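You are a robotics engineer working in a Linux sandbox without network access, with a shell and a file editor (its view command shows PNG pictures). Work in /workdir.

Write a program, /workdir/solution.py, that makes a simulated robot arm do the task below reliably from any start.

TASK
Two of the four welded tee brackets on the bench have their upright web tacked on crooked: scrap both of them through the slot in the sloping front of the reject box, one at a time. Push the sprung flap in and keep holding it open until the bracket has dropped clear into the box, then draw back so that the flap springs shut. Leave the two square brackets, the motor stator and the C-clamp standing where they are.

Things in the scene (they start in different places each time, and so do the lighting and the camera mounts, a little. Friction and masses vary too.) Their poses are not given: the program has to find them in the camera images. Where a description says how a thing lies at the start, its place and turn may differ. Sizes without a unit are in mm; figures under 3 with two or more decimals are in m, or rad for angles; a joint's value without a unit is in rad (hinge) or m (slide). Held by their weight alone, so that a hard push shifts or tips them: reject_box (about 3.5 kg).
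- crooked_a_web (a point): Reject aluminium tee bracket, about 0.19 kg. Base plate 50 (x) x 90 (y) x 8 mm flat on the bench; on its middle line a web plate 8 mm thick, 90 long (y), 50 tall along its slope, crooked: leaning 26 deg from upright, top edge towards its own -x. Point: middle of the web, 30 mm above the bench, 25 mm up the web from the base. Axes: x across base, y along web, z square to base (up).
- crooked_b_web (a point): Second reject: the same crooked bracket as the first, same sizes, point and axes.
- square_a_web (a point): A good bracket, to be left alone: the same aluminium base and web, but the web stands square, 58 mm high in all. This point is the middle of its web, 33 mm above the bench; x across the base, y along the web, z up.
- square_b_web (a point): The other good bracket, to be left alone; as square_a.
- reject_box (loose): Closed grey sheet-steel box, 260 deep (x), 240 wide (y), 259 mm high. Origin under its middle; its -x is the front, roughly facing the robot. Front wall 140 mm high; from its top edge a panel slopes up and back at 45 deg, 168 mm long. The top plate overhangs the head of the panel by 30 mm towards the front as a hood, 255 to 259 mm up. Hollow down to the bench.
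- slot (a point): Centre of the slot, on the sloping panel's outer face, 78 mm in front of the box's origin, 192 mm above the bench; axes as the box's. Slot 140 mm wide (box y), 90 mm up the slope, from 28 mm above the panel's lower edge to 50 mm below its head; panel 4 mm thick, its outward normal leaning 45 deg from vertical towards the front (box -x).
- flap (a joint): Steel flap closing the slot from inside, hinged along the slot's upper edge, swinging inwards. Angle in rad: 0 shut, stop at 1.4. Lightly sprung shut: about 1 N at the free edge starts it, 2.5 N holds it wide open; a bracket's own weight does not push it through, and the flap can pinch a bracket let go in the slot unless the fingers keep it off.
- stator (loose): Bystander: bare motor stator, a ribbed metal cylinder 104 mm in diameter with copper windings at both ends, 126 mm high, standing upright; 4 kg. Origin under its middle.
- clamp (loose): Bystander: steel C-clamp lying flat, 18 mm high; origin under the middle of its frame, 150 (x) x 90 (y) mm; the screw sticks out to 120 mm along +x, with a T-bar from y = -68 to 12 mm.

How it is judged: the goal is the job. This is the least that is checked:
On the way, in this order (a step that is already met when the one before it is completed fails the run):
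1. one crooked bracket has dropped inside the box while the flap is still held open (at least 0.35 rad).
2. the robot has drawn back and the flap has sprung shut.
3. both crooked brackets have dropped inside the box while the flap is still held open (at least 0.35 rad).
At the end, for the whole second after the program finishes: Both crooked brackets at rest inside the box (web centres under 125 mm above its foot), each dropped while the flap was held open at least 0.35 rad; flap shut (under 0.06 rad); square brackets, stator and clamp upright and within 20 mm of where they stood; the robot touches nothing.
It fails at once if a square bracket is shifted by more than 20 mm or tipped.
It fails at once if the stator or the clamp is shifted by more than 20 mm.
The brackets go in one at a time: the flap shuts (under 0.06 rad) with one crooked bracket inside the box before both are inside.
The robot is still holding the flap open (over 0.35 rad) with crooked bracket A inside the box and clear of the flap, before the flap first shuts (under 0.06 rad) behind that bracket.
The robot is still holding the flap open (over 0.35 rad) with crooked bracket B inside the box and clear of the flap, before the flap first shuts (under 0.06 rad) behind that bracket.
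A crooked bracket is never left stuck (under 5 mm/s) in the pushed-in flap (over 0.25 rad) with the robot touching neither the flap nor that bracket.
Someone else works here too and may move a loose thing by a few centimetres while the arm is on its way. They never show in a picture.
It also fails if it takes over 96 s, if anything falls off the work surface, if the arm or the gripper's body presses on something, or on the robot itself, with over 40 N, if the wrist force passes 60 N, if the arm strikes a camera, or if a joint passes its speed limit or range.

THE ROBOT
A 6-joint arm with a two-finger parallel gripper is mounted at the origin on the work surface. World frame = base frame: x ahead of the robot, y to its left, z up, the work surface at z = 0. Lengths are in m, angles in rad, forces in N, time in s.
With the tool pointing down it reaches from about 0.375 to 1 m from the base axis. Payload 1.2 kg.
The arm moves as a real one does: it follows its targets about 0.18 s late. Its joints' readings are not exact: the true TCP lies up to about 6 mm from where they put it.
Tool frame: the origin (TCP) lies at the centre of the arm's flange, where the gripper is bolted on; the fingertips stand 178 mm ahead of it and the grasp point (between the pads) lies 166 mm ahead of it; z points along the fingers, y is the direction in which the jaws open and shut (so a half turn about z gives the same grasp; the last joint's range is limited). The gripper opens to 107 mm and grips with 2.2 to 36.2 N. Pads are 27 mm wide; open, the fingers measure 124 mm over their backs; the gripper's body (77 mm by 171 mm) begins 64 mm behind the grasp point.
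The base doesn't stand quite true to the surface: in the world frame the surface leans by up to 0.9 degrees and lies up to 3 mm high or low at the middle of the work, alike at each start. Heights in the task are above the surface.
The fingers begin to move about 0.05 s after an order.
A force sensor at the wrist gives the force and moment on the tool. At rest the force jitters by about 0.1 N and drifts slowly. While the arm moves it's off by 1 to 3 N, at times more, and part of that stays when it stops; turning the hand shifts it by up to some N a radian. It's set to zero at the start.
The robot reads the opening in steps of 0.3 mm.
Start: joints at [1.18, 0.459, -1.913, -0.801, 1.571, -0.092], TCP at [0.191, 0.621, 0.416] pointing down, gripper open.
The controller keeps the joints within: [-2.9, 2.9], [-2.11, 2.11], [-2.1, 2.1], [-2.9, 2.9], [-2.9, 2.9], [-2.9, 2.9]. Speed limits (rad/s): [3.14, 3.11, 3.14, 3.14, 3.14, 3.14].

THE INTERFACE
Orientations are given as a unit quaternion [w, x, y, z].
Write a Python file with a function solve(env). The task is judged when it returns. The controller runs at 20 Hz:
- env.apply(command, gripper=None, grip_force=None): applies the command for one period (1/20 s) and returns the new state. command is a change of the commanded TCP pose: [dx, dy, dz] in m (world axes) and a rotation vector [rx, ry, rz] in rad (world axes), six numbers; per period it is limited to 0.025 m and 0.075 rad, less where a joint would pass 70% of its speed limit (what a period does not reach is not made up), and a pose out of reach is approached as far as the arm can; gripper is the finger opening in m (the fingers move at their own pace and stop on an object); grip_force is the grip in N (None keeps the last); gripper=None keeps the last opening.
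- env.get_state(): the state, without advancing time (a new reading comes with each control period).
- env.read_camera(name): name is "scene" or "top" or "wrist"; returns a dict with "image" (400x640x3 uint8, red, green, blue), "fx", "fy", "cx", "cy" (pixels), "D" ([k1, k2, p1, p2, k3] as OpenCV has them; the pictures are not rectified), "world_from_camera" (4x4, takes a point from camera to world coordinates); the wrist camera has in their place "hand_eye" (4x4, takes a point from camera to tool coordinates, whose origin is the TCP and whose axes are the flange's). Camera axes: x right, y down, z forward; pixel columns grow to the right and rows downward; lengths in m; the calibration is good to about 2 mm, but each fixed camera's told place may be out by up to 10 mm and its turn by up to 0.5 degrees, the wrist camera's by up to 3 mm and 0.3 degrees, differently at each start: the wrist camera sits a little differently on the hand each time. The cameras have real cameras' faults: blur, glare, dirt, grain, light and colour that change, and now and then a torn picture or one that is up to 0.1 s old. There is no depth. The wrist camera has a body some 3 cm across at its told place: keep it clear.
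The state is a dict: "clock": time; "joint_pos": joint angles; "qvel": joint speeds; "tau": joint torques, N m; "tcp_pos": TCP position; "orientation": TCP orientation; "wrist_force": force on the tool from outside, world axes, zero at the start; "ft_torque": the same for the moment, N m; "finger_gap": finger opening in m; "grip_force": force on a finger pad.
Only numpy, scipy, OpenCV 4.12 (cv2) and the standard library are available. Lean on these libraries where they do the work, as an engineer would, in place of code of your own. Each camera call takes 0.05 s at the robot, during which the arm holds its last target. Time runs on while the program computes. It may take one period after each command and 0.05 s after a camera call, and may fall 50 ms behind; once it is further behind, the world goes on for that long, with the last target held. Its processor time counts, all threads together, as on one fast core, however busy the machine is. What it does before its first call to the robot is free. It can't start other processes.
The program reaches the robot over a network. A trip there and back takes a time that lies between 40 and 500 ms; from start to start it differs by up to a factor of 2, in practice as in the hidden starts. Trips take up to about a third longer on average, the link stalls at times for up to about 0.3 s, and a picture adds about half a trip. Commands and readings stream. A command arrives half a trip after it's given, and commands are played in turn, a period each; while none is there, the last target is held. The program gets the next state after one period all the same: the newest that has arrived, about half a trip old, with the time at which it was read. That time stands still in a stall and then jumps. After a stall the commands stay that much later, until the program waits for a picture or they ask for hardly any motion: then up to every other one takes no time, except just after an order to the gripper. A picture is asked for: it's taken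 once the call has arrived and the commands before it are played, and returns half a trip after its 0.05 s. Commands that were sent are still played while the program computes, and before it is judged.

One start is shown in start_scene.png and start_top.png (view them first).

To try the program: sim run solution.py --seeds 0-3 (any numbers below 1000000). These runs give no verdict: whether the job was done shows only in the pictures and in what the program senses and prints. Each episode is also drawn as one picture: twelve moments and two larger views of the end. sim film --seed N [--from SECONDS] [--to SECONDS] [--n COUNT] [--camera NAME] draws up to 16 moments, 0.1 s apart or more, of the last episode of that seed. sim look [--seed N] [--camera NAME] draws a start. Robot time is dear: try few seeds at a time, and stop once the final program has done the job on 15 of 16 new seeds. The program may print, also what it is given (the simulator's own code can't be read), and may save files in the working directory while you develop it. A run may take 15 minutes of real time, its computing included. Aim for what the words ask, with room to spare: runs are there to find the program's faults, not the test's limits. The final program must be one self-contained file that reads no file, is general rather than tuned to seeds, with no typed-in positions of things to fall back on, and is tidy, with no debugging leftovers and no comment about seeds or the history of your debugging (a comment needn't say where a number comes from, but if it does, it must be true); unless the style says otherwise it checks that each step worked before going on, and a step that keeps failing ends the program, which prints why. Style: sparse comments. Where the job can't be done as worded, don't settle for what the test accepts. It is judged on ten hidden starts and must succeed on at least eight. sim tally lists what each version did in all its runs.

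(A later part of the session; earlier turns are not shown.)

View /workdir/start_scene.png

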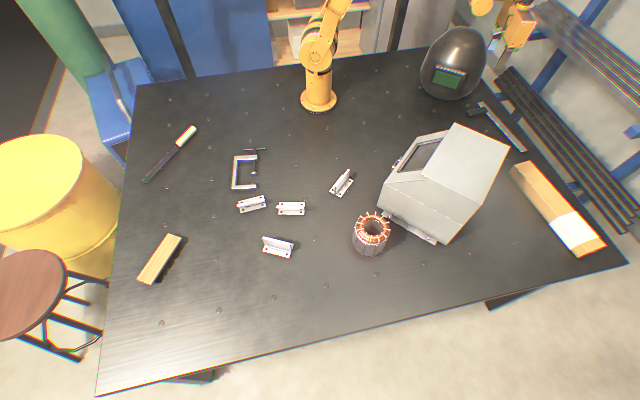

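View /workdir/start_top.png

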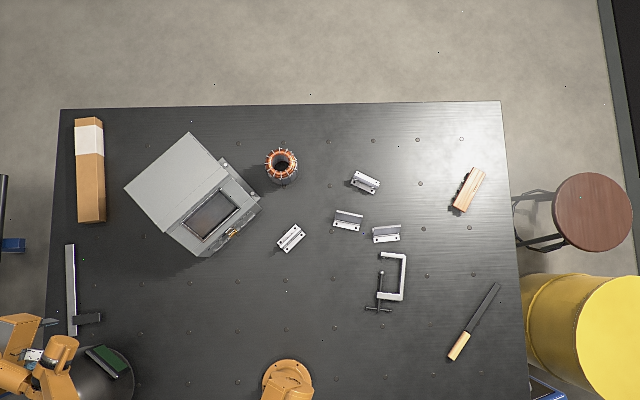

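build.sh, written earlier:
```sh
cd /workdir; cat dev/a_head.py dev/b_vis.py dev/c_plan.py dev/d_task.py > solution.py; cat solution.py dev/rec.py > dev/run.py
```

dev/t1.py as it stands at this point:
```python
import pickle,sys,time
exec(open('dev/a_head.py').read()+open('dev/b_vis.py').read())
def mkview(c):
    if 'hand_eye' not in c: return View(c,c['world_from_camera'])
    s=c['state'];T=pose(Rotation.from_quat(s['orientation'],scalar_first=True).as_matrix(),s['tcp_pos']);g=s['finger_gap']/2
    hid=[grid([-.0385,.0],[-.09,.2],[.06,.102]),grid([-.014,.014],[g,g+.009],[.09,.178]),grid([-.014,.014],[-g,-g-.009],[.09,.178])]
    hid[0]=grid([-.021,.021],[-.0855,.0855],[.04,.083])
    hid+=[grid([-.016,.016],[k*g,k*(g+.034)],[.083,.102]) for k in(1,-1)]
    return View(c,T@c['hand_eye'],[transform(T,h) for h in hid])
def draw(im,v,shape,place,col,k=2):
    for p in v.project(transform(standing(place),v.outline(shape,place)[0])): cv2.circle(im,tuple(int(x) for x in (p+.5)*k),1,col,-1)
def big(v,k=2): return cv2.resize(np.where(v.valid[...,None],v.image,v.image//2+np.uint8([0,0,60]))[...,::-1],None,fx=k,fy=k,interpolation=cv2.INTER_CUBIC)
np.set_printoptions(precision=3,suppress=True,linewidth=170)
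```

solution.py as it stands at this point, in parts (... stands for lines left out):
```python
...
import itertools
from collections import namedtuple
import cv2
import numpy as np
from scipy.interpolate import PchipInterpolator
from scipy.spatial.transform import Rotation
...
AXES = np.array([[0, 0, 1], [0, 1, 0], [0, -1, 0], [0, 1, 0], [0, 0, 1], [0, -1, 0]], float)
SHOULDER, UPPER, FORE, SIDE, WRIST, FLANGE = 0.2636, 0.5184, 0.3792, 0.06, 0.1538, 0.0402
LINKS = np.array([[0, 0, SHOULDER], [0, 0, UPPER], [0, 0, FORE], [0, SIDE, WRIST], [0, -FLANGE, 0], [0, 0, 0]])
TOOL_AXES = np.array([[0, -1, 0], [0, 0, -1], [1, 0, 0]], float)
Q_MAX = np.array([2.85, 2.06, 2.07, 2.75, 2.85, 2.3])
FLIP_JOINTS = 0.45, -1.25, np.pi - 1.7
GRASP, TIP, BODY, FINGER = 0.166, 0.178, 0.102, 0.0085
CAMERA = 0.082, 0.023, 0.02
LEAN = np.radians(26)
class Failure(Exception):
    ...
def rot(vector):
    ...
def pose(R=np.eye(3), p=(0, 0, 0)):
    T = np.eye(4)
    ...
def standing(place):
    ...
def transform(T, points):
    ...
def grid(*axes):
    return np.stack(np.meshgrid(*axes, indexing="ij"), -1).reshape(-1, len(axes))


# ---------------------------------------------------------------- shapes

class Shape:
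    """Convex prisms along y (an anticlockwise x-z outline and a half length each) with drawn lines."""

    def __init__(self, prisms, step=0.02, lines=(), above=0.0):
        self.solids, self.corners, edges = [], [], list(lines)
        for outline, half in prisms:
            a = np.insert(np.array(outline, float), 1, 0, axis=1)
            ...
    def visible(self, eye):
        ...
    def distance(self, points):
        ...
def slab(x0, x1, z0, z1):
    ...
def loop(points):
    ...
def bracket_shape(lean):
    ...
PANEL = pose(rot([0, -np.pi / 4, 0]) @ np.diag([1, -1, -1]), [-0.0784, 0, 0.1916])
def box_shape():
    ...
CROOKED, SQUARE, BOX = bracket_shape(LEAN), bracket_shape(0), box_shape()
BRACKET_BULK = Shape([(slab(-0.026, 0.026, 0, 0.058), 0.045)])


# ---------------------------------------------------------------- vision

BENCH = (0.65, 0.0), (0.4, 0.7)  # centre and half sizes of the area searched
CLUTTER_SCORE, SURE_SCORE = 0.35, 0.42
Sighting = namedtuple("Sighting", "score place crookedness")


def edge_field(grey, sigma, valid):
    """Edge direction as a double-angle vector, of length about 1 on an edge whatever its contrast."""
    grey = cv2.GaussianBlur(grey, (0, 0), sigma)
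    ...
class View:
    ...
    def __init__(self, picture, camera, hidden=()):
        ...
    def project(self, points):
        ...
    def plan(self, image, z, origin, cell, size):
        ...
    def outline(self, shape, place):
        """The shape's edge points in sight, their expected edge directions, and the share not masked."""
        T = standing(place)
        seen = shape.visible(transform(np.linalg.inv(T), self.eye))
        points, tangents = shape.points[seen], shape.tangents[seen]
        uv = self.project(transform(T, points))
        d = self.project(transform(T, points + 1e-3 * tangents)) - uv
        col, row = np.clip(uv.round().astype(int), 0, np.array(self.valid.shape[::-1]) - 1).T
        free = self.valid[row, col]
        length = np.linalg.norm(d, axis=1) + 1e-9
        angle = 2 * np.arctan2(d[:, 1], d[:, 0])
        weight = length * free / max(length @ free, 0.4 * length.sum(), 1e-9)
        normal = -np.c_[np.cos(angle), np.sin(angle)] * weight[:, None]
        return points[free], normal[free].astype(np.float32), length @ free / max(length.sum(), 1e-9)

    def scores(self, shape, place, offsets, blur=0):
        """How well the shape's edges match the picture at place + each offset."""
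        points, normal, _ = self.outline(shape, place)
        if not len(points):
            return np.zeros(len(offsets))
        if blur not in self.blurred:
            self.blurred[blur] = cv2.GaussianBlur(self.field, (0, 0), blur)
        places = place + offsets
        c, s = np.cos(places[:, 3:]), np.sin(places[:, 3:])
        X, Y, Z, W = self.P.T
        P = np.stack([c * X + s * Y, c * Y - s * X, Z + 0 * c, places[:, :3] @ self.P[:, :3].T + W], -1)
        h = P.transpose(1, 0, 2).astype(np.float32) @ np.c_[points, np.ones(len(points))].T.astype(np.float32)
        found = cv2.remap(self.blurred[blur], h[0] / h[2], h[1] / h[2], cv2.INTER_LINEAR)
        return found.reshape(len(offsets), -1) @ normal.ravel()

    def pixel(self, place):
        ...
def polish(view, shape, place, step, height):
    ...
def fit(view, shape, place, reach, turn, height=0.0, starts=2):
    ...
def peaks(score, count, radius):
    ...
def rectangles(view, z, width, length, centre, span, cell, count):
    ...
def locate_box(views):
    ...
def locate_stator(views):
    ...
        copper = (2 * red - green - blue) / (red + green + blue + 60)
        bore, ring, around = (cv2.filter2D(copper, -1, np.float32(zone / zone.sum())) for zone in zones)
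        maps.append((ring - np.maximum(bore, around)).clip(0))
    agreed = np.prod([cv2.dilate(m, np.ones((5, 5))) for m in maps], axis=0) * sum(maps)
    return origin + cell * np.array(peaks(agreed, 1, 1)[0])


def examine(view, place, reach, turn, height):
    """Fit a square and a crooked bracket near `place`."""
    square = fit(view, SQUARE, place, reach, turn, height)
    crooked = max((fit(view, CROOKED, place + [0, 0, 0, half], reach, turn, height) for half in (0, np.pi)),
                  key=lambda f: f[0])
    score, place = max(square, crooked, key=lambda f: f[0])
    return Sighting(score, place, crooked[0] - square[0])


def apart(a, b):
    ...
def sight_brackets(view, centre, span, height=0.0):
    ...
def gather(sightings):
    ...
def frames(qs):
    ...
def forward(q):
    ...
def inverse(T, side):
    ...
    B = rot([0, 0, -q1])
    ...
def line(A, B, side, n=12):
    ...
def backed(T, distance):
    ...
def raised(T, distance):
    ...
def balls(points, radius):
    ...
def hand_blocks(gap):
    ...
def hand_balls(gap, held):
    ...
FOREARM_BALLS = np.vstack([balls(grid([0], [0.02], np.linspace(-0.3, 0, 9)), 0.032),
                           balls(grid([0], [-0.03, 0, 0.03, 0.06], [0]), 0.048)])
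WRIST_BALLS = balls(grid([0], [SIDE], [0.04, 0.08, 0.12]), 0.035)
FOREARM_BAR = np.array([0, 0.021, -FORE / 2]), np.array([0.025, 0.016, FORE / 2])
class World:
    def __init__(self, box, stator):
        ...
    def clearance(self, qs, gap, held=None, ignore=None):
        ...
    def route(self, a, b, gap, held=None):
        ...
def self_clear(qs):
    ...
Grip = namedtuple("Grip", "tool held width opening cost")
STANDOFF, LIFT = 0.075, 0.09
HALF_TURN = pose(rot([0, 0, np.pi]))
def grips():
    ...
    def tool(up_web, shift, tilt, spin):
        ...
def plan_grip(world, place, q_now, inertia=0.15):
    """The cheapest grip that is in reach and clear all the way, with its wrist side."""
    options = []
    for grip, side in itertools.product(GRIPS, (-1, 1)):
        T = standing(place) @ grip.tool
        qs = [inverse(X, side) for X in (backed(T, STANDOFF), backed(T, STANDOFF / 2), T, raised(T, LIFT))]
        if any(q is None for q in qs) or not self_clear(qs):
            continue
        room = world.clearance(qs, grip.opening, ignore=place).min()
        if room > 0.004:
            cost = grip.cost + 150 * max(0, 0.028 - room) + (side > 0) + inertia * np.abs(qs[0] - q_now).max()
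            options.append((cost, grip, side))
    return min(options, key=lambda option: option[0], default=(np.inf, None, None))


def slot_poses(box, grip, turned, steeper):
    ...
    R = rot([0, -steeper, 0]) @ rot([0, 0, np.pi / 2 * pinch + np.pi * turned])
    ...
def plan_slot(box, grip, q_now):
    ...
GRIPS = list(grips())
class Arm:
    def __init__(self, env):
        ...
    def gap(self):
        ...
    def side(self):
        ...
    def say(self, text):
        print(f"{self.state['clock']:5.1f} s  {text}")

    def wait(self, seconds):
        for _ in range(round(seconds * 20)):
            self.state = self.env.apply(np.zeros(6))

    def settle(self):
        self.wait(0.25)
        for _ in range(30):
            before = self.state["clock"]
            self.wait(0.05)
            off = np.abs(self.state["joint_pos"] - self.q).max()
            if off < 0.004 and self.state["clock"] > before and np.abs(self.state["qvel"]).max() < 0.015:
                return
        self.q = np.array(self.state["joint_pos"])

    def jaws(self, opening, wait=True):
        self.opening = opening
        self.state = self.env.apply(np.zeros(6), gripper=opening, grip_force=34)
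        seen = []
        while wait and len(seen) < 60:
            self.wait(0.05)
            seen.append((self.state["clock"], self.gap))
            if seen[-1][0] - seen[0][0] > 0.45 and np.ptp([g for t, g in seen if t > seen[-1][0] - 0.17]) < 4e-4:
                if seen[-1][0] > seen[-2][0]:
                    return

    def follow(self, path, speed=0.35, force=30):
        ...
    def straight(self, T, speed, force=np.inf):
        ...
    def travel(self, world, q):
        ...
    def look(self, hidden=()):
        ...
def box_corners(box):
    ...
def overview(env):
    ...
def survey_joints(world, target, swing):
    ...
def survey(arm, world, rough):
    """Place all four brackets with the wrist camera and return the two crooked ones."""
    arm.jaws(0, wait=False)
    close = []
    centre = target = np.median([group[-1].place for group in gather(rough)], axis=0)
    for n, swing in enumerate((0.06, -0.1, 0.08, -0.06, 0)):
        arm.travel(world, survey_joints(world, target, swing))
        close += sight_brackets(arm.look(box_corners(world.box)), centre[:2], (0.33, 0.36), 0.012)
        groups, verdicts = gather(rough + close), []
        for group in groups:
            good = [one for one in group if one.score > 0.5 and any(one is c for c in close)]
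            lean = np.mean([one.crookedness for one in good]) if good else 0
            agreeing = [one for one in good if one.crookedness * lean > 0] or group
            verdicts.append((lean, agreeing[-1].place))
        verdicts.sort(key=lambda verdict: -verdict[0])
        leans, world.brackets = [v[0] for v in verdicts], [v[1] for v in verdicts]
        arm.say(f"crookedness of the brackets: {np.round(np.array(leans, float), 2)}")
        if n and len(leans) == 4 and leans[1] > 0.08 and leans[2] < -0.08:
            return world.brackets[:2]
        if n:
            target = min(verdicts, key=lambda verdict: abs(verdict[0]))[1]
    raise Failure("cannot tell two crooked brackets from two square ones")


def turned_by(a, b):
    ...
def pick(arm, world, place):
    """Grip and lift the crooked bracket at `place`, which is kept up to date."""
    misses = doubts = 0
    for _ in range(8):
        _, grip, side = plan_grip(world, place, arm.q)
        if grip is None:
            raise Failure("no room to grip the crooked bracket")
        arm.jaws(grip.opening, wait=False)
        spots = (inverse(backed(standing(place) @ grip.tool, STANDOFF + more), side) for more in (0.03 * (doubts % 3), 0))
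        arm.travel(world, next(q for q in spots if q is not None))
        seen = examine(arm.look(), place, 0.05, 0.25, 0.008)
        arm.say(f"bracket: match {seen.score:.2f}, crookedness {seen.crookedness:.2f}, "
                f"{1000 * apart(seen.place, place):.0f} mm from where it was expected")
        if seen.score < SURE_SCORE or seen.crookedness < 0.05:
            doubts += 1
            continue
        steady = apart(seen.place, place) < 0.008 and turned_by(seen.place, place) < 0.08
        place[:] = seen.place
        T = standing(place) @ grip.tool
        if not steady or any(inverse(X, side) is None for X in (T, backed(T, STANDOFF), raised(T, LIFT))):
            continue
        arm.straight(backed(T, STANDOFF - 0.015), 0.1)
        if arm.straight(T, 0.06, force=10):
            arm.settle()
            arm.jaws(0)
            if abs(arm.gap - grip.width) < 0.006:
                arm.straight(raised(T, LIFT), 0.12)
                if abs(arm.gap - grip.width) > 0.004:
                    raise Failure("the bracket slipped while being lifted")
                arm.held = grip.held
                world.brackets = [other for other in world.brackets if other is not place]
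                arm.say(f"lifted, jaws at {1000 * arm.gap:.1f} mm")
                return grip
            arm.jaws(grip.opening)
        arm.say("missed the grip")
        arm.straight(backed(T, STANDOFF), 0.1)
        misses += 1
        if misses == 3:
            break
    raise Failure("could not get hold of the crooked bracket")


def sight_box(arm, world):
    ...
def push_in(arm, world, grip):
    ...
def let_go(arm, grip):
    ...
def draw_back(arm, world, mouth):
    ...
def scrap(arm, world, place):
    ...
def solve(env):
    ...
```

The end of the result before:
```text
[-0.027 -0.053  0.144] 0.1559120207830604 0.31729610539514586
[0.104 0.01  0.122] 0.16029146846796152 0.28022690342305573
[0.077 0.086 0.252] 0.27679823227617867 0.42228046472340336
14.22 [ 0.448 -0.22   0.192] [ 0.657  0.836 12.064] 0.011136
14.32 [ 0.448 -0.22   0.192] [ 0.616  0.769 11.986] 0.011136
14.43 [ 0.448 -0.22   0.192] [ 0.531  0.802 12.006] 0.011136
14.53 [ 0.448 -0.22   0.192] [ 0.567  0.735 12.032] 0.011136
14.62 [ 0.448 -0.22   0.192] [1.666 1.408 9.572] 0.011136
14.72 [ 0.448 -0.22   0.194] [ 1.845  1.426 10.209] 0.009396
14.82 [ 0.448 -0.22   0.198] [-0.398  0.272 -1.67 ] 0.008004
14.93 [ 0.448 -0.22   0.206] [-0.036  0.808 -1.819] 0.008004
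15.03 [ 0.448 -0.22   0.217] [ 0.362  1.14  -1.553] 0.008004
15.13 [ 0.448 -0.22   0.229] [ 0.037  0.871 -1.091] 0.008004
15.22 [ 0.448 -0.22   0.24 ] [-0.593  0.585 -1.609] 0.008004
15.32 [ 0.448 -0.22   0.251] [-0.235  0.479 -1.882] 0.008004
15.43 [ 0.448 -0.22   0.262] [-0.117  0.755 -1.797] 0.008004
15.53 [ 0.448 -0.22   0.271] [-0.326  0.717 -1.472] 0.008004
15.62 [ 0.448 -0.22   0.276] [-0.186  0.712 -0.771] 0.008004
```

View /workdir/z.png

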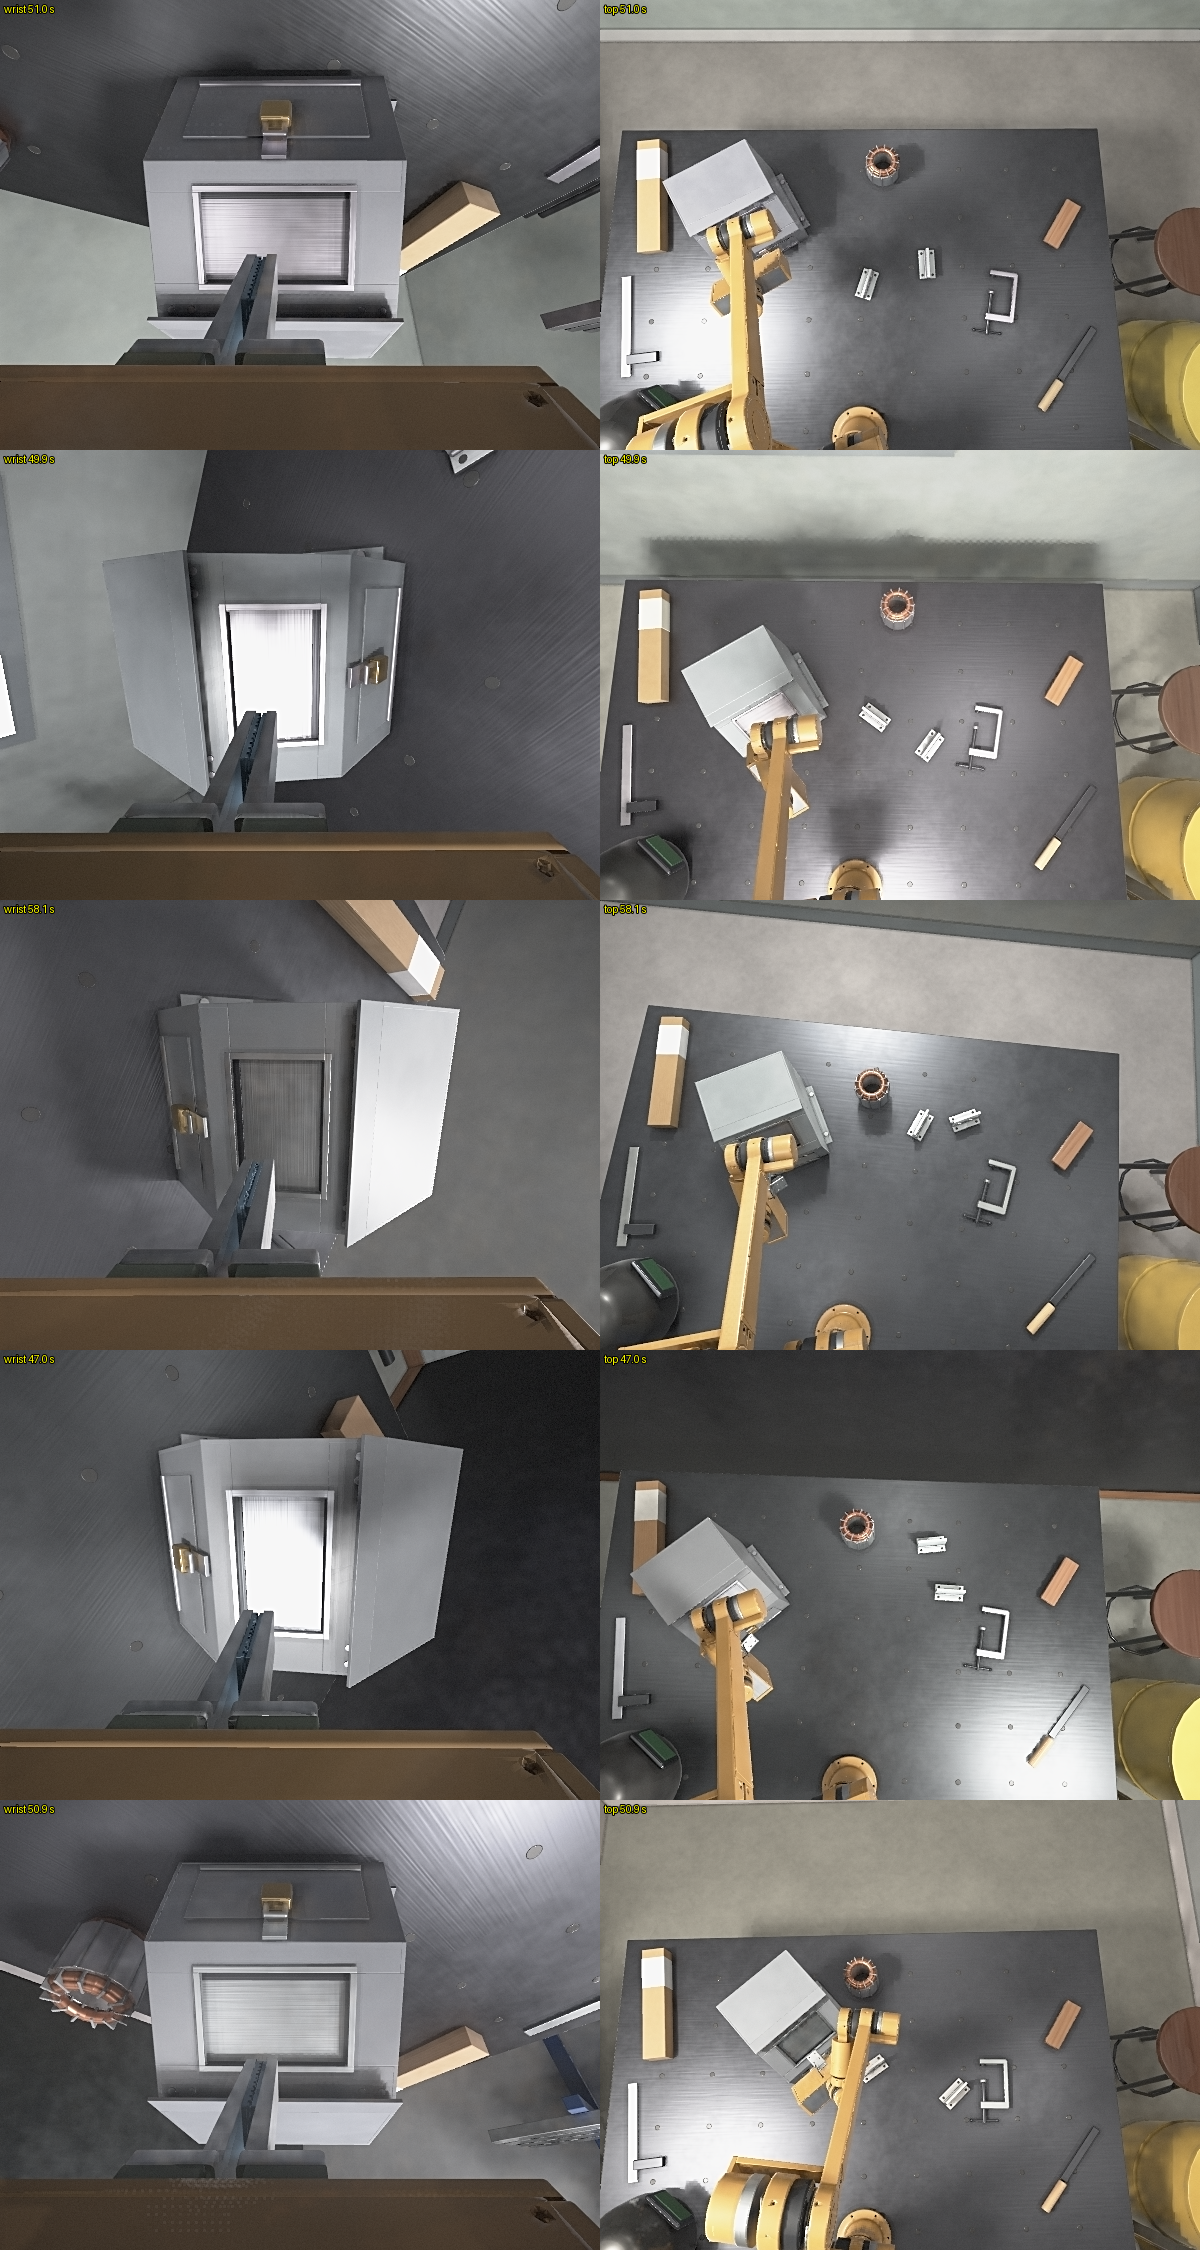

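```bash
cd /workdir; python3 - <<'E'
import re
s=open('dev/b_vis.py').read()
s=s.replace("CLUTTER_SCORE, SURE_SCORE = 0.35, 0.42","CLUTTER_SCORE, SURE_SCORE = 0.35, 0.48")
s=s.replace('''"""The shape's edge points in sight, their expected edge directions, and the share not masked."""''','''"""The shape's edge points in sight and their expected edge directions, weighted by length."""''')
s=s.replace(", length @ free / max(length.sum(), 1e-9)","").replace("points, normal, _ = self.outline","points, normal = self.outline")
s=s.replace('''    """Convex prisms along y (an anticlockwise x-z outline and a half length each) with drawn lines."""''','''    """Convex prisms along y (anticlockwise x-z outline, half length) and extra lines; edges sampled `above` the bench."""''')
s=s.replace('''def examine(view, place, reach, turn, height):
    """Fit a square and a crooked bracket near `place`."""''','''def examine(view, place, reach, turn, height):
    """Fit a square and a crooked bracket near `place`; crookedness is how much better the crooked one fits."""''')
open('dev/b_vis.py','w').write(s)
s=open('dev/d_task.py').read()
s=s.replace("one.score > 0.5 and","one.score > SURE_SCORE and").replace("abs(arm.gap - grip.width) < 0.006","abs(arm.gap - grip.width) < 0.008").replace("apart(seen.place, place) < 0.008","apart(seen.place, place) < 0.005")
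s=s.replace('''    def settle(self):
''','''    def settle(self):
        """Wait until the arm rests on its target; if it never does, take its real place as the target."""
''').replace('''            if seen[-1][0] - seen[0][0] > 0.45 and np.ptp([g for t, g in seen if t > seen[-1][0] - 0.17]) < 4e-4:
                if seen[-1][0] > seen[-2][0]:
                    return
''','''            recent = {t: gap for t, gap in seen if t > seen[-1][0] - 0.17}
            if seen[-1][0] - seen[0][0] > 0.45 and len(recent) > 2 and np.ptp(list(recent.values())) < 4e-4:
                return
''').replace('''        spots = (inverse(backed(standing(place) @ grip.tool, STANDOFF + more), side) for more in (0.03 * (doubts % 3), 0))
''','''        T = standing(place) @ grip.tool
        spots = (inverse(backed(T, STANDOFF + more), side) for more in (0.03 * (doubts % 3), 0))
''')
open('dev/d_task.py','w').write(s)
E
sh dev/build.sh; python3 - <<'E'
import pickle
exec(open('solution.py').read())
log,_=pickle.load(open('data/r45741.pkl','rb'));h=hand_balls(.05,None)
for s in log[:75:5]:
    P=transform(forward(s['joint_pos']),h[:,:3]);i=P[:,2].argmin();print(round(s['clock'],1),P[i].round(3))
E
awk 'length>120' solution.py; cat solution.py
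```

```text
1.1 [0.227 0.624 0.238]
1.3 [0.164 0.642 0.237]
1.6 [0.186 0.62  0.232]
1.8 [0.23  0.561 0.237]
2.1 [0.272 0.483 0.267]
2.3 [0.313 0.395 0.324]
2.6 [0.439 0.469 0.389]
2.8 [0.474 0.39  0.42 ]
3.1 [0.514 0.319 0.44 ]
3.3 [0.56  0.261 0.445]
3.6 [0.599 0.195 0.441]
3.8 [0.609 0.12  0.421]
4.1 [0.583 0.051 0.389]
4.3 [ 0.69  -0.071  0.331]
4.6 [ 0.632 -0.088  0.281]
    """Convex prisms along y (anticlockwise x-z outline, half length) and extra lines; edges sampled `above` the bench."""
"""Scrap the two crooked tee brackets through the sprung flap of the reject box."""
import itertools
from collections import namedtuple

import cv2
import numpy as np
from scipy.interpolate import PchipInterpolator
from scipy.spatial.transform import Rotation

cv2.setNumThreads(1)

# Arm
AXES = np.array([[0, 0, 1], [0, 1, 0], [0, -1, 0], [0, 1, 0], [0, 0, 1], [0, -1, 0]], float)
SHOULDER, UPPER, FORE, SIDE, WRIST, FLANGE = 0.2636, 0.5184, 0.3792, 0.06, 0.1538, 0.0402
LINKS = np.array([[0, 0, SHOULDER], [0, 0, UPPER], [0, 0, FORE], [0, SIDE, WRIST], [0, -FLANGE, 0], [0, 0, 0]])
TOOL_AXES = np.array([[0, -1, 0], [0, 0, -1], [1, 0, 0]], float)
Q_MAX = np.array([2.85, 2.06, 2.07, 2.75, 2.85, 2.3])
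FLIP_JOINTS = 0.45, -1.25, np.pi - 1.7
GRASP, TIP, BODY, FINGER = 0.166, 0.178, 0.102, 0.0085
CAMERA = 0.082, 0.023, 0.02

LEAN = np.radians(26)


class Failure(Exception):
    pass


def rot(vector):
    return Rotation.from_rotvec(vector).as_matrix()


def pose(R=np.eye(3), p=(0, 0, 0)):
    T = np.eye(4)
    T[:3, :3], T[:3, 3] = R, p
    return T


def standing(place):
    """Pose of an upright thing from (x, y, z, yaw)."""
    c, s = np.cos(place[3]), np.sin(place[3])
    return pose([[c, -s, 0], [s, c, 0], [0, 0, 1]], place[:3])


def transform(T, points):
    return points @ T[:3, :3].T + T[:3, 3]


def grid(*axes):
    return np.stack(np.meshgrid(*axes, indexing="ij"), -1).reshape(-1, len(axes))


# ---------------------------------------------------------------- shapes

class Shape:
    """Convex prisms along y (anticlockwise x-z outline, half length) and extra lines; edges sampled `above` the bench."""

    def __init__(self, prisms, step=0.02, lines=(), above=0.0):
        self.solids, self.corners, edges = [], [], list(lines)
        for outline, half in prisms:
            a = np.insert(np.array(outline, float), 1, 0, axis=1)
            b, y = np.roll(a, -1, axis=0), np.array([0, half, 0])
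            normals = np.cross([0, 1, 0], b - a)
            normals /= np.linalg.norm(normals, axis=1, keepdims=True)
            self.solids.append((np.vstack([normals, [0, 1, 0], [0, -1, 0]]), np.r_[(normals * a).sum(1), half, half]))
            self.corners.append(np.vstack([a - y, a + y]))
            edges += [*zip(a - y, a + y), *zip(a - y, b - y), *zip(a + y, b + y)]
        points, tangents = [], []
        for a, b in np.array(edges):
            length = np.linalg.norm(b - a)
            n = max(1, round(length / step))
            points.append(a + np.outer((np.arange(n) + 0.5) / n, b - a))
            tangents.append(np.tile((b - a) / length, (n, 1)))
        keep = np.vstack(points)[:, 2] >= above
        self.points, self.tangents = np.vstack(points)[keep], np.vstack(tangents)[keep]

    def visible(self, eye):
        seen = np.ones(len(self.points), bool)
        for normals, offsets in self.solids:
            rate = (eye - self.points) @ normals.T + 1e-12
            t = (offsets - 3e-4 - self.points @ normals.T) / rate
            seen &= np.where(rate < 0, t, 0).max(1).clip(0) >= np.where(rate > 0, t, 1).min(1)
        return seen

    def distance(self, points):
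        """A lower bound of each point's distance from the shape."""
        return np.min([(points @ n.T - d).max(-1) for n, d in self.solids], axis=0)


def slab(x0, x1, z0, z1):
    return [(x0, z0), (x1, z0), (x1, z1), (x0, z1)]


def loop(points):
    return list(zip(points, np.roll(points, -1, axis=0)))


def bracket_shape(lean):
    up, across = np.array([-np.sin(lean), np.cos(lean)]), 0.004 * np.array([np.cos(lean), np.sin(lean)])
    root, foot = np.array([0, 0.008]), np.array([0.004 / np.cos(lean), 0])
    web = [root - foot, root + foot, root + 0.05 * up + across, root + 0.05 * up - across]
    turn = np.arange(8) * np.pi / 4
    hole = 0.004 * np.c_[np.cos(turn), np.sin(turn), 0 * turn]
    holes = [e for c in grid([-0.016, 0.016], [-0.034, 0.034], [0.008]) for e in loop(hole + c)]
    return Shape([(slab(-0.025, 0.025, 0, 0.008), 0.045), (web, 0.045)], 0.005, holes, above=0.005)


# Panel frame in the box: origin at the slot's centre, x up the slope, z the inward normal.
PANEL = pose(rot([0, -np.pi / 4, 0]) @ np.diag([1, -1, -1]), [-0.0784, 0, 0.1916])


def box_shape():
    trim = [edge for s, w in ((0.045, 0.07), (0.051, 0.076))
            for edge in loop(transform(PANEL, np.c_[slab(-s, s, -w, w), np.full(4, -0.001)]))]
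    body = [(-0.13, 0), (0.13, 0), (0.13, 0.259), (-0.011, 0.259), (-0.13, 0.14)]
    return Shape([(body, 0.12), (slab(-0.041, 0.13, 0.255, 0.259), 0.12)], 0.01, trim, above=0.03)


CROOKED, SQUARE, BOX = bracket_shape(LEAN), bracket_shape(0), box_shape()
BRACKET_BULK = Shape([(slab(-0.026, 0.026, 0, 0.058), 0.045)])


# ---------------------------------------------------------------- vision

BENCH = (0.65, 0.0), (0.4, 0.7)  # centre and half sizes of the area searched
CLUTTER_SCORE, SURE_SCORE = 0.35, 0.48
Sighting = namedtuple("Sighting", "score place crookedness")


def edge_field(grey, sigma, valid):
    """Edge direction as a double-angle vector, of length about 1 on an edge whatever its contrast."""
    grey = cv2.GaussianBlur(grey, (0, 0), sigma)
    gx, gy = cv2.Scharr(grey, -1, 1, 0) / 32, cv2.Scharr(grey, -1, 0, 1) / 32
    power = gx * gx + gy * gy
    floor = 6 * np.median(power[::3, ::3][valid[::3, ::3]]) + 4e-4
    scale = valid / (0.5 * power + cv2.GaussianBlur(power, (0, 0), 2.5 * sigma) + floor)
    return cv2.merge([(gx * gx - gy * gy) * scale, 2 * gx * gy * scale])


class View:
    """One rectified picture with its camera pose; `hidden` are convex point sets that block the view."""

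    def __init__(self, picture, camera, hidden=()):
        K = np.array([[picture["fx"], 0, picture["cx"]], [0, picture["fy"], picture["cy"]], [0, 0, 1]])
        self.image = cv2.undistort(picture["image"], K, picture["D"]) if np.any(picture["D"]) else picture["image"]
        self.eye, self.P = camera[:3, 3], K @ np.linalg.inv(camera)[:3]
        self.grey = np.sqrt(cv2.cvtColor(self.image, cv2.COLOR_RGB2GRAY).astype(np.float32) + 4)
        mask = np.ones(self.grey.shape, np.uint8)
        for points in hidden:
            cv2.fillConvexPoly(mask, cv2.convexHull(self.project(points).astype(np.int32)), 0)
        self.valid = cv2.erode(mask, np.ones((9, 9)), borderValue=0) > 0
        self.field = edge_field(self.grey, 0.8, self.valid)
        self.blurred = {0: self.field}

    def project(self, points):
        h = transform(self.P, points)
        return h[..., :2] / np.maximum(h[..., 2:], 0.01)

    def plan(self, image, z, origin, cell, size):
        """The picture laid out on the plane at height z: columns along x, rows along y."""
        H = self.P @ np.array([[cell, 0, origin[0]], [0, cell, origin[1]], [0, 0, z], [0, 0, 1]])
        return cv2.warpPerspective(image, H, size, flags=cv2.INTER_LINEAR | cv2.WARP_INVERSE_MAP)

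    def outline(self, shape, place):
        """The shape's edge points in sight and their expected edge directions, weighted by length."""
        T = standing(place)
        seen = shape.visible(transform(np.linalg.inv(T), self.eye))
        points, tangents = shape.points[seen], shape.tangents[seen]
        uv = self.project(transform(T, points))
        d = self.project(transform(T, points + 1e-3 * tangents)) - uv
        col, row = np.clip(uv.round().astype(int), 0, np.array(self.valid.shape[::-1]) - 1).T
        free = self.valid[row, col]
        length = np.linalg.norm(d, axis=1) + 1e-9
        angle = 2 * np.arctan2(d[:, 1], d[:, 0])
        weight = length * free / max(length @ free, 0.4 * length.sum(), 1e-9)
        normal = -np.c_[np.cos(angle), np.sin(angle)] * weight[:, None]
        return points[free], normal[free].astype(np.float32)

    def scores(self, shape, place, offsets, blur=0):
        """How well the shape's edges match the picture at place + each offset."""
        points, normal = self.outline(shape, place)
        if not len(points):
            return np.zeros(len(offsets))
        if blur not in self.blurred:
            self.blurred[blur] = cv2.GaussianBlur(self.field, (0, 0), blur)
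        places = place + offsets
        c, s = np.cos(places[:, 3:]), np.sin(places[:, 3:])
        X, Y, Z, W = self.P.T
        P = np.stack([c * X + s * Y, c * Y - s * X, Z + 0 * c, places[:, :3] @ self.P[:, :3].T + W], -1)
        h = P.transpose(1, 0, 2).astype(np.float32) @ np.c_[points, np.ones(len(points))].T.astype(np.float32)
        found = cv2.remap(self.blurred[blur], h[0] / h[2], h[1] / h[2], cv2.INTER_LINEAR)
        return found.reshape(len(offsets), -1) @ normal.ravel()

    def pixel(self, place):
        """Size of a pixel at that place."""
        return np.linalg.norm(place[:3] - self.eye) / np.linalg.norm(np.cross(self.P[0, :3], self.P[2, :3]))


def polish(view, shape, place, step, height):
    """Pattern search in ever smaller steps; with `height` also along the line of sight."""
    radius = np.linalg.norm(shape.points[:, :2], axis=1).mean()
    ray = (view.eye - place[:3]) / (view.eye[2] - place[2])
    basis = np.array([[1, 0, 0, 0], [0, 1, 0, 0], [0, 0, 0, 1 / radius], [*2 * ray, 0]])
    moves = grid([0, -1, 1], [0, -1, 1], [0, -1, 1], [0, -1, 1] if height else [0]) @ basis
    pixel, level = view.pixel(place), place[2]
    for _ in range(16):
        scores = view.scores(shape, place, moves * step, int(step / pixel))
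        scores[np.abs(place[2] + moves[:, 2] * step - level) > height + 1e-9] = -1
        place = place + moves[scores.argmax()] * step
        if scores.argmax() == 0:
            step /= 2
            if step < 0.2 * pixel:
                break
    return view.scores(shape, place, np.zeros((1, 4)))[0], place


def fit(view, shape, place, reach, turn, height=0.0, starts=2):
    """Best (score, place) of the shape within `reach` and `turn` of the given place."""
    radius = np.linalg.norm(shape.points[:, :2], axis=1).mean()
    step = max(1.5 * view.pixel(place), reach / 12)
    span = lambda limit, d: np.arange(-round(limit / d), round(limit / d) + 1) * d
    offsets = grid(span(reach, step), span(reach, step), [0], span(turn, 1.5 * step / radius))
    scores = view.scores(shape, place, offsets, max(1, round(0.6 * step / view.pixel(place))))
    found = []
    for _ in range(starts):
        best = offsets[scores.argmax()]
        found.append(polish(view, shape, place + best, step / 2, height))
        scores[np.linalg.norm(offsets[:, :2] - best[:2], axis=1) < 2.1 * step] = -1
    return max(found, key=lambda f: f[0])


def peaks(score, count, radius):
    score, found = score.copy(), []
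    for _ in range(count):
        found.append(cv2.minMaxLoc(score)[3])
        cv2.circle(score, found[-1], round(radius), -1e9, -1)
    return found


def rectangles(view, z, width, length, centre, span, cell, count):
    """Likeliest places (yaw within a half turn) of a level rectangle at height z."""
    origin, size = np.subtract(centre, span), tuple(int(2 * s / cell) for s in span)
    valid = cv2.erode(view.plan(view.valid.astype(np.uint8), z, origin, cell, size), np.ones((3, 3))) > 0
    if valid.sum() < 500:
        return []
    field = cv2.GaussianBlur(edge_field(view.plan(view.grey, z, origin, cell, size), 0.7, valid), (0, 0), 0.8)
    half = int(np.hypot(width, length) / 2 / cell) + 2
    v, u = np.mgrid[-half:half + 1, -half:half + 1] * cell
    yaws, maps = np.linspace(0, np.pi, int(half * 1.2), endpoint=False), []
    for yaw in yaws:
        c, s = np.cos(yaw), np.sin(yaw)
        a, b = np.abs(u * c + v * s) - width / 2, np.abs(v * c - u * s) - length / 2
        kernel = (1 - np.abs(a) / cell).clip(0) * (b < 0) - (1 - np.abs(b) / cell).clip(0) * (a < 0)
        along = field[..., 0] * float(np.cos(2 * yaw)) + field[..., 1] * float(np.sin(2 * yaw))
        maps.append(cv2.filter2D(along, -1, kernel.astype(np.float32), borderType=cv2.BORDER_CONSTANT))
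    maps = np.array(maps)
    return [np.array([*(origin + cell * np.array([i, j])), 0, yaws[maps[:, j, i].argmax()]])
            for i, j in peaks(maps.max(0), count, 0.6 * width / cell)]


def locate_box(views):
    found = []
    for view in views:
        for place in rectangles(view, 0.259, 0.171, 0.24, *BENCH, 0.007, 3):
            if np.cos(place[3] - np.arctan2(place[1], place[0])) < 0:
                place[3] -= np.pi
            place[:3] = transform(standing(place), np.array([-0.0445, 0, 0]))
            found.append(fit(view, BOX, place, 0.03, 0.08))
    score, place = max(found, key=lambda f: f[0])
    if score < 0.4:
        raise Failure("cannot find the reject box")
    return place


def locate_stator(views):
    """Centre of the copper ring that the views agree on."""
    cell, (centre, span) = 0.005, BENCH
    origin, size = np.subtract(centre, span), tuple(int(2 * s / cell) for s in span)
    r = np.hypot(*np.mgrid[-16:17, -16:17]) * cell
    zones = [r < 0.02, (r > 0.03) & (r < 0.048), (r > 0.062) & (r < 0.08)]
    maps = []
    for view in views:
        red, green, blue = cv2.split(view.plan(view.image, 0.12, origin, cell, size).astype(np.float32))
        copper = (2 * red - green - blue) / (red + green + blue + 60)
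        bore, ring, around = (cv2.filter2D(copper, -1, np.float32(zone / zone.sum())) for zone in zones)
        maps.append((ring - np.maximum(bore, around)).clip(0))
    agreed = np.prod([cv2.dilate(m, np.ones((5, 5))) for m in maps], axis=0) * sum(maps)
    return origin + cell * np.array(peaks(agreed, 1, 1)[0])


def examine(view, place, reach, turn, height):
    """Fit a square and a crooked bracket near `place`; crookedness is how much better the crooked one fits."""
    square = fit(view, SQUARE, place, reach, turn, height)
    crooked = max((fit(view, CROOKED, place + [0, 0, 0, half], reach, turn, height) for half in (0, np.pi)),
                  key=lambda f: f[0])
    score, place = max(square, crooked, key=lambda f: f[0])
    return Sighting(score, place, crooked[0] - square[0])


def apart(a, b):
    return np.linalg.norm(a[:2] - b[:2])


def sight_brackets(view, centre, span, height=0.0):
    found = [examine(view, place, 0.022, 0.12, height)
             for place in rectangles(view, 0.008, 0.05, 0.09, centre, span, 0.003, 10)]
    kept = []
    for one in sorted(found, key=lambda f: -f.score):
        if one.score > CLUTTER_SCORE and all(apart(one.place, other.place) > 0.06 for other in kept):
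            kept.append(one)
    return kept


def gather(sightings):
    """The four best supported groups of sightings, each group in the order seen."""
< truncated lines 332-480 >
...t = [-up_web * np.sin(LEAN), shift, 0.008 + up_web * np.cos(LEAN)]
        return backed(pose(rot([0, -tilt, 0]) @ np.diag([1, -1, -1]) @ rot([0, 0, spin]), at), GRASP)

    for spin, short, shift in itertools.product((-np.pi / 2, np.pi / 2), (0, 0.1, 0.2), (0, -0.012, 0.012)):
        held = np.linalg.inv(tool(0.033, shift, LEAN, spin))
        yield Grip(tool(0.033, shift, LEAN - short, spin), held, 0.008, 0.038, 5 * short + 25 * abs(shift))
    for spin, tilt in itertools.product((0, np.pi), (0.2, 0.45, 0, -0.2)):
        T = tool(0.025, 0, tilt, spin)
        yield Grip(T, np.linalg.inv(T), 0.09, 0.107, 2 + 2 * abs(tilt - 0.2))


def plan_grip(world, place, q_now, inertia=0.15):
    """The cheapest grip that is in reach and clear all the way, with its wrist side."""
    options = []
    for grip, side in itertools.product(GRIPS, (-1, 1)):
        T = standing(place) @ grip.tool
        qs = [inverse(X, side) for X in (backed(T, STANDOFF), backed(T, STANDOFF / 2), T, raised(T, LIFT))]
        if any(q is None for q in qs) or not self_clear(qs):
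            continue
        room = world.clearance(qs, grip.opening, ignore=place).min()
        if room > 0.004:
            cost = grip.cost + 150 * max(0, 0.028 - room) + (side > 0) + inertia * np.abs(qs[0] - q_now).max()
            options.append((cost, grip, side))
    return min(options, key=lambda option: option[0], default=(np.inf, None, None))


def slot_poses(box, grip, turned, steeper):
    """Tool poses for a first look at the slot, at its mouth, and pushed home with the bracket lying across it."""
    pinch = grip.width < 0.05
    R = rot([0, -steeper, 0]) @ rot([0, 0, np.pi / 2 * pinch + np.pi * turned])
    corners = (transform(grip.held, np.vstack(CROOKED.corners)) - [0, 0, GRASP]) @ R.T
    middle = (corners.min(0) + corners.max(0)) / 2
    up, depth = (-0.003 - middle[0] / 2, 0.028 - 0.03 * steeper) if pinch else (-0.006 - middle[0], 0.032)
    mouth = -corners[:, 2].max() - 0.022
    at = lambda R, up, depth: backed(standing(box) @ PANEL @ pose(R, [up, -middle[1], depth]), GRASP)
    return at(rot([0, -0.1, 0]) @ R, up + 0.015, mouth - 0.07), at(R, up, mouth), at(R, up, depth)


def plan_slot(box, grip, q_now):
    """Joints for the three slot poses, as square to the panel as the arm's reach allows."""
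    for steeper in (0, 0.06, 0.12, 0.18):
        options = [[inverse(T, -1) for T in slot_poses(box, grip, turned, steeper)] for turned in (0, 1)]
        options = [qs for qs in options if all(q is not None for q in qs) and self_clear(qs)]
        if options:
            return min(options, key=lambda qs: abs(qs[0][5] - q_now[5]))
    raise Failure("the slot is out of reach")


GRIPS = list(grips())


# ---------------------------------------------------------------- the robot

class Arm:
    def __init__(self, env):
        self.env, self.state = env, env.get_state()
        self.q = np.array(self.state["joint_pos"])
        self.opening, self.held = self.gap, None

    @property
    def gap(self):
        return self.state["finger_gap"]

    @property
    def side(self):
        return np.sign(self.q[4])

    def say(self, text):
        print(f"{self.state['clock']:5.1f} s  {text}")

    def wait(self, seconds):
        for _ in range(round(seconds * 20)):
            self.state = self.env.apply(np.zeros(6))

    def settle(self):
        """Wait until the arm rests on its target; if it never does, take its real place as the target."""
        self.wait(0.25)
        for _ in range(30):
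            before = self.state["clock"]
            self.wait(0.05)
            off = np.abs(self.state["joint_pos"] - self.q).max()
            if off < 0.004 and self.state["clock"] > before and np.abs(self.state["qvel"]).max() < 0.015:
                return
        self.q = np.array(self.state["joint_pos"])

    def jaws(self, opening, wait=True):
        self.opening = opening
        self.state = self.env.apply(np.zeros(6), gripper=opening, grip_force=34)
        seen = []
        while wait and len(seen) < 60:
            self.wait(0.05)
            seen.append((self.state["clock"], self.gap))
            recent = {t: gap for t, gap in seen if t > seen[-1][0] - 0.17}
            if seen[-1][0] - seen[0][0] > 0.45 and len(recent) > 2 and np.ptp(list(recent.values())) < 4e-4:
                return

    def follow(self, path, speed=0.35, force=30):
        """Run along a joint path. Stops and returns False if the wrist force changes by more than `force`."""
        tool = frames(path)[2]
        turns = Rotation.from_matrix(tool[1:, :3, :3] @ tool[:-1, :3, :3].transpose(0, 2, 1)).magnitude()
        periods = np.max([np.linalg.norm(np.diff(tool[:, :3, 3], axis=0), axis=1) * 20 / speed, turns / 0.062,
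                          np.abs(np.diff(path, axis=0)).max(1) / 0.08], axis=0)
        periods = np.r_[0, np.cumsum(periods + 1e-6)]
        ramp = 7 if speed > 0.1 else 3
        k = np.arange(1, int(periods[-1]) + ramp + 1)
        pace = np.minimum(np.minimum(k, k[::-1]), ramp)
        rest = np.array(self.state["wrist_force"])
        for q in PchipInterpolator(periods, path)(np.cumsum(pace) / pace.sum() * periods[-1]):
            A, B = frames([self.q, q])[2]
            turn = Rotation.from_matrix(B[:3, :3] @ A[:3, :3].T).as_rotvec()
            self.state, self.q = self.env.apply(np.r_[B[:3, 3] - A[:3, 3], turn]), q
            if np.linalg.norm(self.state["wrist_force"] - rest) > force:
                return False
        return True

    def straight(self, T, speed, force=np.inf):
        path = line(forward(self.q), T, self.side)
        if path is None:
            raise Failure("a straight move is out of reach")
        return self.follow(path, speed, force)

    def travel(self, world, q):
        path = world.route(self.q, q, self.opening if self.held is None else self.gap, self.held)
        if path is None:
            raise Failure("no clear way to the next pose")
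        if not self.follow(path):
            self.follow(path[np.abs(path - self.q).sum(1).argmin()::-1][:8], force=np.inf)
            raise Failure("bumped into something on the way")

    def look(self, hidden=()):
        self.settle()
        picture = self.env.read_camera("wrist")
        self.state = self.env.get_state()
        T = forward(self.state["joint_pos"])
        own = [grid(*block) for block in hand_blocks(self.gap)]
        if self.held is not None:
            own += [transform(self.held, corners) for corners in CROOKED.corners]
        return View(picture, T @ picture["hand_eye"], [transform(T, points) for points in own] + list(hidden))


# ---------------------------------------------------------------- the job

def box_corners(box):
    return [transform(standing(box), corners) for corners in BOX.corners]


def overview(env):
    """Box, stator and rough bracket places from the fixed cameras."""
    pictures = [env.read_camera(name) for name in ("scene", "top")]
    views = [View(p, p["world_from_camera"]) for p in pictures]
    world = World(locate_box(views), locate_stator(views))
    views = [View(p, p["world_from_camera"], box_corners(world.box)) for p in pictures]
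    sightings = [one for view in views for one in sight_brackets(view, *BENCH)]
    if not sightings:
        raise Failure("cannot see any brackets")
    return world, sightings


def survey_joints(world, target, swing):
    """Joints that put the wrist camera over the target, swung to one side of it."""
    bearing = np.arctan2(target[1], target[0])
    for tilt, back, height in itertools.product((0.15, 0.3, 0.45), (0.02, 0.06, -0.02), (0.43, 0.48, 0.53)):
        R = rot([0, 0, bearing]) @ rot([0, -tilt, 0]) @ np.diag([-1, 1, -1])
        offset = rot([0, 0, bearing]) @ [-back - 0.35 * (tilt - 0.15), swing, height]
        q = inverse(pose(R, np.r_[target[:2], 0] + offset), -1)
        if q is not None and self_clear([q]) and world.clearance([q], 0)[0] > 0.04:
            return q
    raise Failure("cannot bring the camera over the brackets")


def survey(arm, world, rough):
    """Place all four brackets with the wrist camera and return the two crooked ones."""
    arm.jaws(0, wait=False)
    close = []
    centre = target = np.median([group[-1].place for group in gather(rough)], axis=0)
    for n, swing in enumerate((0.06, -0.1, 0.08, -0.06, 0)):
        arm.travel(world, survey_joints(world, target, swing))
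        close += sight_brackets(arm.look(box_corners(world.box)), centre[:2], (0.33, 0.36), 0.012)
        groups, verdicts = gather(rough + close), []
        for group in groups:
            good = [one for one in group if one.score > SURE_SCORE and any(one is c for c in close)]
            lean = np.mean([one.crookedness for one in good]) if good else 0
            agreeing = [one for one in good if one.crookedness * lean > 0] or group
            verdicts.append((lean, agreeing[-1].place))
        verdicts.sort(key=lambda verdict: -verdict[0])
        leans, world.brackets = [v[0] for v in verdicts], [v[1] for v in verdicts]
        arm.say(f"crookedness of the brackets: {np.round(np.array(leans, float), 2)}")
        if n and len(leans) == 4 and leans[1] > 0.08 and leans[2] < -0.08:
            return world.brackets[:2]
        if n:
            target = min(verdicts, key=lambda verdict: abs(verdict[0]))[1]
    raise Failure("cannot tell two crooked brackets from two square ones")


def turned_by(a, b):
    return abs((a[3] - b[3] + np.pi) % (2 * np.pi) - np.pi)


def pick(arm, world, place):
    """Grip and lift the crooked bracket at `place`, which is kept up to date."""
    misses = doubts = 0
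    for _ in range(8):
        _, grip, side = plan_grip(world, place, arm.q)
        if grip is None:
            raise Failure("no room to grip the crooked bracket")
        arm.jaws(grip.opening, wait=False)
        T = standing(place) @ grip.tool
        spots = (inverse(backed(T, STANDOFF + more), side) for more in (0.03 * (doubts % 3), 0))
        arm.travel(world, next(q for q in spots if q is not None))
        seen = examine(arm.look(), place, 0.05, 0.25, 0.008)
        arm.say(f"bracket: match {seen.score:.2f}, crookedness {seen.crookedness:.2f}, "
                f"{1000 * apart(seen.place, place):.0f} mm from where it was expected")
        if seen.score < SURE_SCORE or seen.crookedness < 0.05:
            doubts += 1
            continue
        steady = apart(seen.place, place) < 0.005 and turned_by(seen.place, place) < 0.08
        place[:] = seen.place
        T = standing(place) @ grip.tool
        if not steady or any(inverse(X, side) is None for X in (T, backed(T, STANDOFF), raised(T, LIFT))):
            continue
        arm.straight(backed(T, STANDOFF - 0.015), 0.1)
        if arm.straight(T, 0.06, force=10):
            arm.settle()
            arm.jaws(0)
            if abs(arm.gap - grip.width) < 0.008:
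                arm.straight(raised(T, LIFT), 0.12)
                if abs(arm.gap - grip.width) > 0.004:
                    raise Failure("the bracket slipped while being lifted")
                arm.held = grip.held
                world.brackets = [other for other in world.brackets if other is not place]
                arm.say(f"lifted, jaws at {1000 * arm.gap:.1f} mm")
                return grip
            arm.jaws(grip.opening)
        arm.say("missed the grip")
        arm.straight(backed(T, STANDOFF), 0.1)
        misses += 1
        if misses == 3:
            break
    raise Failure("could not get hold of the crooked bracket")


def sight_box(arm, world):
    """Update the box's place from the wrist camera and return how far the slot moved."""
    for _ in range(3):
        view = arm.look()
        score, place = max(fit(view, BOX, world.box, 0.012, 0.04, 0.008, 3),
                           fit(view, BOX, world.box, 0.055, 0.15, 0.008, 4), key=lambda f: f[0])
        moved = np.linalg.norm((standing(place) @ PANEL - standing(world.box) @ PANEL)[:3, 3])
        arm.say(f"box: match {score:.2f}, {1000 * moved:.0f} mm from where it was expected")
        if score > CLUTTER_SCORE:
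            world.box = place
            return moved
    raise Failure("lost sight of the reject box")


def push_in(arm, world, grip):
    """Carry the bracket to the slot and push it through the flap."""
    for _ in range(3):
        arm.travel(world, plan_slot(world.box, grip, arm.q)[0])
        sight_box(arm, world)
        for _ in range(4):
            arm.straight(forward(plan_slot(world.box, grip, arm.q)[1]), 0.15)
            if sight_box(arm, world) < 0.007:
                break
        else:
            raise Failure("the slot's place does not settle")
        if abs(arm.gap - grip.width) > 0.004:
            raise Failure("lost the bracket on the way to the box")
        away, mouth, home = (forward(q) for q in plan_slot(world.box, grip, arm.q))
        arm.straight(mouth, 0.1)
        if arm.straight(home, 0.055, force=16):
            return away, mouth
        arm.say("the bracket met resistance in the slot")
        arm.straight(mouth, 0.1)
    raise Failure("could not push the bracket through the slot")


def let_go(arm, grip):
    """Open the jaws inside the box, the fingers holding the flap, until closing them finds nothing."""
    arm.settle()
    for opening in (0.04, 0.046, 0.052):
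        arm.jaws(max(opening, grip.width + 0.011))
        arm.wait(1.0)
        arm.jaws(0)
        if arm.gap < 0.004:
            arm.held = None
            return
        arm.say("the bracket is still between the fingers")
    raise Failure("the bracket does not drop")


def draw_back(arm, world, mouth):
    """Leave the slot, feeling on the way that the flap follows the fingertips until it is nearly shut."""
    home, panel = forward(arm.q), standing(world.box) @ PANEL
    depth = (np.linalg.inv(panel) @ backed(home, -TIP))[2, 3]
    for tip_depth in (0.013, 0.016, 0.019):
        holding = arm.state["grip_force"]
        arm.straight(pose(p=(tip_depth - depth) * panel[:3, 2]) @ home, 0.08)
        arm.settle()
        following = arm.state["grip_force"]
        arm.say(f"flap on the fingers: {holding:.1f} N held open, {following:.1f} N nearly shut")
        if min(holding, following) > 0.1:
            arm.straight(mouth, 0.1)
            return
        arm.straight(home, 0.05, force=16)
        arm.wait(1.0)
    arm.straight(mouth, 0.1)
    raise Failure("the flap does not spring back")


def scrap(arm, world, place):
    grip = pick(arm, world, place)
    away, mouth = push_in(arm, world, grip)
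    let_go(arm, grip)
    draw_back(arm, world, mouth)
    arm.straight(away, 0.2)
    arm.settle()
    arm.say("bracket scrapped")


def solve(env):
    arm = Arm(env)
    try:
        world, rough = overview(env)
        crooked = survey(arm, world, rough)
        for place in sorted(crooked, key=lambda p: plan_grip(world, p, arm.q)[0]):
            scrap(arm, world, place)
        arm.say("done")
    except Failure as failure:
        arm.say(f"stopped: {failure}")
```

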